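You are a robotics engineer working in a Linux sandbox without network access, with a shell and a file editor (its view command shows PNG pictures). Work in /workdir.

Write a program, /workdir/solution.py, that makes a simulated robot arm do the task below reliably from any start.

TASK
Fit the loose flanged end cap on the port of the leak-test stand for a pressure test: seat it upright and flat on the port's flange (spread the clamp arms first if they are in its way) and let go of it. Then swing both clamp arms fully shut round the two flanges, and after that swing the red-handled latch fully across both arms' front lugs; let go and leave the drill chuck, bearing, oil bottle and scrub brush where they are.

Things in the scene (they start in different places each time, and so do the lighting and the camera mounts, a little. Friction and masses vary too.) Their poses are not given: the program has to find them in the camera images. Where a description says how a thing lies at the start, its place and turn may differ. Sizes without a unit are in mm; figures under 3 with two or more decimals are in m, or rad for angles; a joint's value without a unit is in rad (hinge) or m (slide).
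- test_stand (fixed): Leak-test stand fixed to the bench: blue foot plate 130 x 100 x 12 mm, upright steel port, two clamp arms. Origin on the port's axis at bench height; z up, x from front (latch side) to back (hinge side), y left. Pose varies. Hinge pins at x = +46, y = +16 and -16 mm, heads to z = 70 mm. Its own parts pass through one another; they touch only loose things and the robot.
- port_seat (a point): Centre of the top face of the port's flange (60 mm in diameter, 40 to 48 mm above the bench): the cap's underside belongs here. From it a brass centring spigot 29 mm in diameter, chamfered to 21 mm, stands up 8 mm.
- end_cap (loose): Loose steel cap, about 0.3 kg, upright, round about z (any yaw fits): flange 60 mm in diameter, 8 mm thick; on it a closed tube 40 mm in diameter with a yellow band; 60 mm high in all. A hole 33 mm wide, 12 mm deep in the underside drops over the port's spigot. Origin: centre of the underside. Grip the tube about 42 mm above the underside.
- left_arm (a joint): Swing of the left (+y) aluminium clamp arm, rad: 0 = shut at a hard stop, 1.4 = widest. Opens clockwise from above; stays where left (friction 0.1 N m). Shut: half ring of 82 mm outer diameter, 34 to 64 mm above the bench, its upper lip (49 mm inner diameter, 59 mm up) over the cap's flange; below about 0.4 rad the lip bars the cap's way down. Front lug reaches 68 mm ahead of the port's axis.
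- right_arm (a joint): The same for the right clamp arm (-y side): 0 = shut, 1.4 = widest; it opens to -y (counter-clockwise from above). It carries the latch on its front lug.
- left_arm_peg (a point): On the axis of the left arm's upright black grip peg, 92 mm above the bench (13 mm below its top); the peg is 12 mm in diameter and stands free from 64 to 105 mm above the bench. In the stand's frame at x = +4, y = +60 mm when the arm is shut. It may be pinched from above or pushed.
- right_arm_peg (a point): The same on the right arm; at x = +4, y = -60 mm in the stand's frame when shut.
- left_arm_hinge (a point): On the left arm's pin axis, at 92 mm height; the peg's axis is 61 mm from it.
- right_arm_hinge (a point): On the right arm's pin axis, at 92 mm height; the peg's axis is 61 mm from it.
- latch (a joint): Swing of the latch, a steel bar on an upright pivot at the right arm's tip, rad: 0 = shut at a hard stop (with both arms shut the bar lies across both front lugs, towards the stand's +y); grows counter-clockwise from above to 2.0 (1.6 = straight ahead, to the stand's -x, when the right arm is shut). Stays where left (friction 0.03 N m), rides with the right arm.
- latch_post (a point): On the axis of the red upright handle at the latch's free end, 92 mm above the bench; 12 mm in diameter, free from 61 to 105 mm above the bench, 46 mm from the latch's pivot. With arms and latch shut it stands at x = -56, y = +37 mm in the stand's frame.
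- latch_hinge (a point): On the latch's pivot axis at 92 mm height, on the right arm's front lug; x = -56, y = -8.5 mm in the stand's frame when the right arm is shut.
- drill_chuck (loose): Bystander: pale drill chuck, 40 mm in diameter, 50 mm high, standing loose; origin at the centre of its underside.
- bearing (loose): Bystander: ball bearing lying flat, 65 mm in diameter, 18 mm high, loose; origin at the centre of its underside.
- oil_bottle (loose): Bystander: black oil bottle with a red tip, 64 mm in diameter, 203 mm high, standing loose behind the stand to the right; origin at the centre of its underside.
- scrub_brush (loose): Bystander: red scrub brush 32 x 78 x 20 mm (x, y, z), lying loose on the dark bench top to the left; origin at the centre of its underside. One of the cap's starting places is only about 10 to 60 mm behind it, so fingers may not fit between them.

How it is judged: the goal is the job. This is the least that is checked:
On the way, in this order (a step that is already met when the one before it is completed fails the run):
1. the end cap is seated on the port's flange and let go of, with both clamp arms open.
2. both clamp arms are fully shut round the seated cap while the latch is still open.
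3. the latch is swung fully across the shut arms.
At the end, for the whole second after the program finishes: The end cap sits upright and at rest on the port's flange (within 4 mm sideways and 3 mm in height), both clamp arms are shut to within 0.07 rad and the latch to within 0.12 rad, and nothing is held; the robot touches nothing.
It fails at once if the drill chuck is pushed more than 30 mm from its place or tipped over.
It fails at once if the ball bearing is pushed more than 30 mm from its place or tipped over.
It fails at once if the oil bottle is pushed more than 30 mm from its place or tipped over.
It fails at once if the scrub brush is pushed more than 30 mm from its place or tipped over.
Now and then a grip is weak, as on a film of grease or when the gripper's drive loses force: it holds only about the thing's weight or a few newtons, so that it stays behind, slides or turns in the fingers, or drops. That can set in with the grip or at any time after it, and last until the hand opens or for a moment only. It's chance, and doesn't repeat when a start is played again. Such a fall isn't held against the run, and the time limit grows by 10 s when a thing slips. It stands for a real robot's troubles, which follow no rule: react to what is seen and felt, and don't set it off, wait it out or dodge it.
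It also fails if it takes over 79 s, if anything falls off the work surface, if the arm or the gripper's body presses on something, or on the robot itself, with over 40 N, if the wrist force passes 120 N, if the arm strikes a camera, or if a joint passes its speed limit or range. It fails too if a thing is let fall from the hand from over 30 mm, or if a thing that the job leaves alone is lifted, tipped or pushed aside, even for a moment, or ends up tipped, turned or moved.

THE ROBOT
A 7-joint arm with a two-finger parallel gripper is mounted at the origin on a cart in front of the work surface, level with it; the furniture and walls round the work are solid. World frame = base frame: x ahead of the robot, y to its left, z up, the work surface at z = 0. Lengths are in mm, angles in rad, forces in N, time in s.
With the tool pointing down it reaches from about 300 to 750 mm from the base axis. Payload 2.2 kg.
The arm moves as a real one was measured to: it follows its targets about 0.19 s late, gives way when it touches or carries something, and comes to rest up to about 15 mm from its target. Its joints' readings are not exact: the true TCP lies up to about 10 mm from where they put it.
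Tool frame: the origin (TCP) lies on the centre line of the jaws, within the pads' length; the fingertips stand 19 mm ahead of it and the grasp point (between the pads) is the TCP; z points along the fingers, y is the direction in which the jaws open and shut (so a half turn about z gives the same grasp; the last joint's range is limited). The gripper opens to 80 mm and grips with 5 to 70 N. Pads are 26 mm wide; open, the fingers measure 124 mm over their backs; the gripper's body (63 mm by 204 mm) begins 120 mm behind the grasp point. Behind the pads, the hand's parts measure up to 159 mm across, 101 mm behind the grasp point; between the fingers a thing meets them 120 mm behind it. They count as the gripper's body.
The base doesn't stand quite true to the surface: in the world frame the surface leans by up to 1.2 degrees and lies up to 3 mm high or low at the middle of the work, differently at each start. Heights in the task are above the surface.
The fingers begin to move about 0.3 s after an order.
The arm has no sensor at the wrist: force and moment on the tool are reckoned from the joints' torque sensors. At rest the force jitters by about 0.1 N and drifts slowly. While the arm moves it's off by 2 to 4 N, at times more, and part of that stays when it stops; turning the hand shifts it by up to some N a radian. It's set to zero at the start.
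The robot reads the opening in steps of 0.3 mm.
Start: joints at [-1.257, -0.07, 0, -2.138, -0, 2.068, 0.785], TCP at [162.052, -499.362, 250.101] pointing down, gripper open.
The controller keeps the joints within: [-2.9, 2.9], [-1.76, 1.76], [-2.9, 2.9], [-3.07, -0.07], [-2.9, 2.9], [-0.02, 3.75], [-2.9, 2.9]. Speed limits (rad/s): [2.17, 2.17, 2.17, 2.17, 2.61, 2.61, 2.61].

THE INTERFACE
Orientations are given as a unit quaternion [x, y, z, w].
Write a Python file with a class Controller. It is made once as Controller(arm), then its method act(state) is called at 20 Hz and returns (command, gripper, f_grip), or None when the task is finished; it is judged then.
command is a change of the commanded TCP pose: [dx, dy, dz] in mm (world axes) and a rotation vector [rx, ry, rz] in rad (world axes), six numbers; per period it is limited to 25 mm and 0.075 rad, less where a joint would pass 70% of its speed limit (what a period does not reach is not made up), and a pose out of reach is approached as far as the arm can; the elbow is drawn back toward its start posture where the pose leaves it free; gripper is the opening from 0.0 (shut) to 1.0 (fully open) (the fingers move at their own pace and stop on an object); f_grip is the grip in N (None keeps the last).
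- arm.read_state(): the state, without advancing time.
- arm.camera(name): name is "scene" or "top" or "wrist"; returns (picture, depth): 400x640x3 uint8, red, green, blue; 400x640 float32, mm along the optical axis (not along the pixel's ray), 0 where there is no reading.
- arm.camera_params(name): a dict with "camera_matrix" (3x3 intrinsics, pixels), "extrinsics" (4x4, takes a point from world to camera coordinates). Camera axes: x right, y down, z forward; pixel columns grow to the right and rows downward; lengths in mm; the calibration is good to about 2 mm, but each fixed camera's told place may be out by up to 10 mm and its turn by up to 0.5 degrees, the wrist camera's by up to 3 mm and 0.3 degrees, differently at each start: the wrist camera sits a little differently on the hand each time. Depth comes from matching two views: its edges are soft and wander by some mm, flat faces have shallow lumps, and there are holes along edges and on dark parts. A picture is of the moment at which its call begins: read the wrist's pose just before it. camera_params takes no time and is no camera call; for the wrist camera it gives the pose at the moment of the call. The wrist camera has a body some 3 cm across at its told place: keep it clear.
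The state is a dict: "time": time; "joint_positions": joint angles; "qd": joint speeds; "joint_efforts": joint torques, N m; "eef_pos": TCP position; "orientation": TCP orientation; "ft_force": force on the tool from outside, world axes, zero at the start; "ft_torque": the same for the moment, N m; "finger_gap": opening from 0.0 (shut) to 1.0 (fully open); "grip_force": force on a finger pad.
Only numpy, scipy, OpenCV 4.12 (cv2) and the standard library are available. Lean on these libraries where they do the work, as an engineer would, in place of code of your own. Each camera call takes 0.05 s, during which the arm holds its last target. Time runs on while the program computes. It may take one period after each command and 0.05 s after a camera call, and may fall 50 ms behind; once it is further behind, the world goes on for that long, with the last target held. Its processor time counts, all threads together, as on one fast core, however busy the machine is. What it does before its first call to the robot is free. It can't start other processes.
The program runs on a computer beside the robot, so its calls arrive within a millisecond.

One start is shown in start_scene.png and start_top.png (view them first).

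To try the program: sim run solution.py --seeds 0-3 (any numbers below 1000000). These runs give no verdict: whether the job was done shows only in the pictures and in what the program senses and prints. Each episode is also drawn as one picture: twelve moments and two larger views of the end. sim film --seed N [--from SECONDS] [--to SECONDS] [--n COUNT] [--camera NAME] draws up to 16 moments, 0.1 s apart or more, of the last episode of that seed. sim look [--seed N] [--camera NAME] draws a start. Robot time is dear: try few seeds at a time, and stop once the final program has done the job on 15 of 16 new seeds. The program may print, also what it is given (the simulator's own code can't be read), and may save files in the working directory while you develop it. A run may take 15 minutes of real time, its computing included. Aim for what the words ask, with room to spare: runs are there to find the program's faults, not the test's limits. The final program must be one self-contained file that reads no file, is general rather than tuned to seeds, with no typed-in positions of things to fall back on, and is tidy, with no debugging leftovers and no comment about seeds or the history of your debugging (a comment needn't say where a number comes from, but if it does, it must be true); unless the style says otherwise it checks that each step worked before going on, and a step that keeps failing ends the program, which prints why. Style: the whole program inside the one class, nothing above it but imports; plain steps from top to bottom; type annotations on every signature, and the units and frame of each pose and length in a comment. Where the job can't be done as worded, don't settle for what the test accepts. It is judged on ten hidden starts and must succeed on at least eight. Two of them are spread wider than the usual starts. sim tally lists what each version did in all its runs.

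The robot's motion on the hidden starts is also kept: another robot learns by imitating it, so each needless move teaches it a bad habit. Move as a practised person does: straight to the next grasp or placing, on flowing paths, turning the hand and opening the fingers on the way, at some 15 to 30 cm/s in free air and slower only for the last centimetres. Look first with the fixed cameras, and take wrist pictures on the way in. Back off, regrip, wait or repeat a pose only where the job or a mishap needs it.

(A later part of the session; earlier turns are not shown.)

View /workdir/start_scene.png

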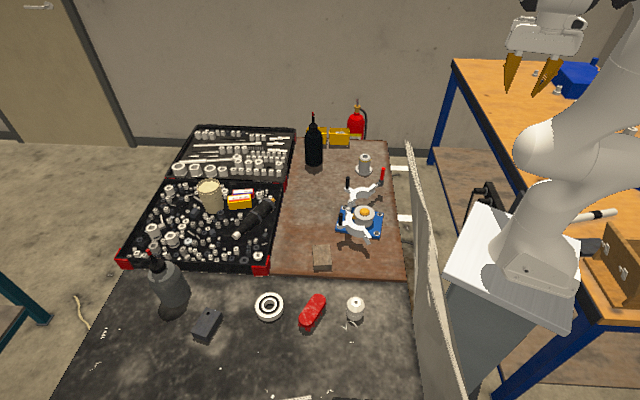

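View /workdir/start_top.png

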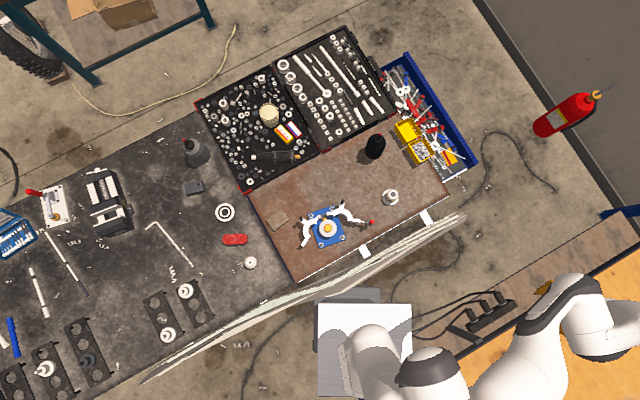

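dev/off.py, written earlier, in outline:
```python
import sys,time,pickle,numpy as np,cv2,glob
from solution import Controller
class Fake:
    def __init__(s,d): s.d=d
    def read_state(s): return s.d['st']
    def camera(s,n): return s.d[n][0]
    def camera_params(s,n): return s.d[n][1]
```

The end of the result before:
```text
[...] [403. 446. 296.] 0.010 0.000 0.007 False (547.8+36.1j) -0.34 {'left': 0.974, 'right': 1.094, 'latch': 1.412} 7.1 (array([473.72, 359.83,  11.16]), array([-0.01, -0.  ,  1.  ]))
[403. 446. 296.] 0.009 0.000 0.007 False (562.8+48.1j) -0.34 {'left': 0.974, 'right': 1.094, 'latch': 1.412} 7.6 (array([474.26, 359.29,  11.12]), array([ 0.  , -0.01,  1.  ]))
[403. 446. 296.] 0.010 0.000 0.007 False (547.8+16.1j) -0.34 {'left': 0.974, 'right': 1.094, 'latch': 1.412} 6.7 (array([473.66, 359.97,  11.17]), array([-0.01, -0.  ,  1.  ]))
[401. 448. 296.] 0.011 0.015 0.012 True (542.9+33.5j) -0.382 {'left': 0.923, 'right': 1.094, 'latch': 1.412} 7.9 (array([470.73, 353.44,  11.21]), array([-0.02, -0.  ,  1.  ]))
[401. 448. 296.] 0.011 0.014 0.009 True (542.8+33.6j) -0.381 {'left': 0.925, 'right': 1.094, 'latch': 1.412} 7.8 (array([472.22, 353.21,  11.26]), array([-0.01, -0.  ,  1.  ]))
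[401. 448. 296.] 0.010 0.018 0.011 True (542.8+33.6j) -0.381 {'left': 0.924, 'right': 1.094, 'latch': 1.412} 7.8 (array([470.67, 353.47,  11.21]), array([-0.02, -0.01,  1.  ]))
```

```bash
cd /workdir; cat > dev/v7.py <<'E'
from off import *
log,pics=pickle.load(open('data/ex1.pkl','rb'))
f=Fake(pickle.load(open(f'data/s0.pkl','rb')));c=Controller(f);c.survey()
W=[p for p in pics if p[0]=='wrist'];out=[]
for k in (11,12):
    n,st,im,p=W[k];f.d={'st':st,'wrist':(im,p)}
    v=c.view('wrist');print(c.bench*1000);b,a=c.measure_cap(v,c.cap,c.cap_axis)
    r=abs(v.spots-c.spots(b+30*a));I=np.zeros((600,800,3),np.uint8)
    for rr,h,s in zip(r[r<80],v.heights[r<80],v.spots[r<80]):
        cv2.circle(I,(int(rr*10),int(590-(h+5)*8)),1,(0,255,0) if s.imag>b[1] else (0,0,255))
    for h in (0,8,60): cv2.line(I,(0,590-(h+5)*8),(800,590-(h+5)*8),(255,255,255))
    for x in (20,30): cv2.line(I,(x*10,0),(x*10,600),(255,255,255))
    J=np.zeros((600,600,3),np.uint8);col=cv2.applyColorMap(np.clip((v.heights+5)*25,0,255).astype(np.uint8)[None],cv2.COLORMAP_TURBO)[0]
    for s,cc in zip(v.spots-c.spots(b),col): cv2.circle(J,(int(300-s.imag*1.3),int(300-s.real*1.3)),1,cc.tolist(),-1)
    out.append(np.hstack([I,J]))
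cv2.imwrite('pics/h.png',np.vstack(out))
E
OPENBLAS_NUM_THREADS=1 python3 dev/v7.py
```

View /workdir/pics/h.png

```text
[   16.42    13.11 -2474.77]
[   16.35    13.58 -2675.32]
```

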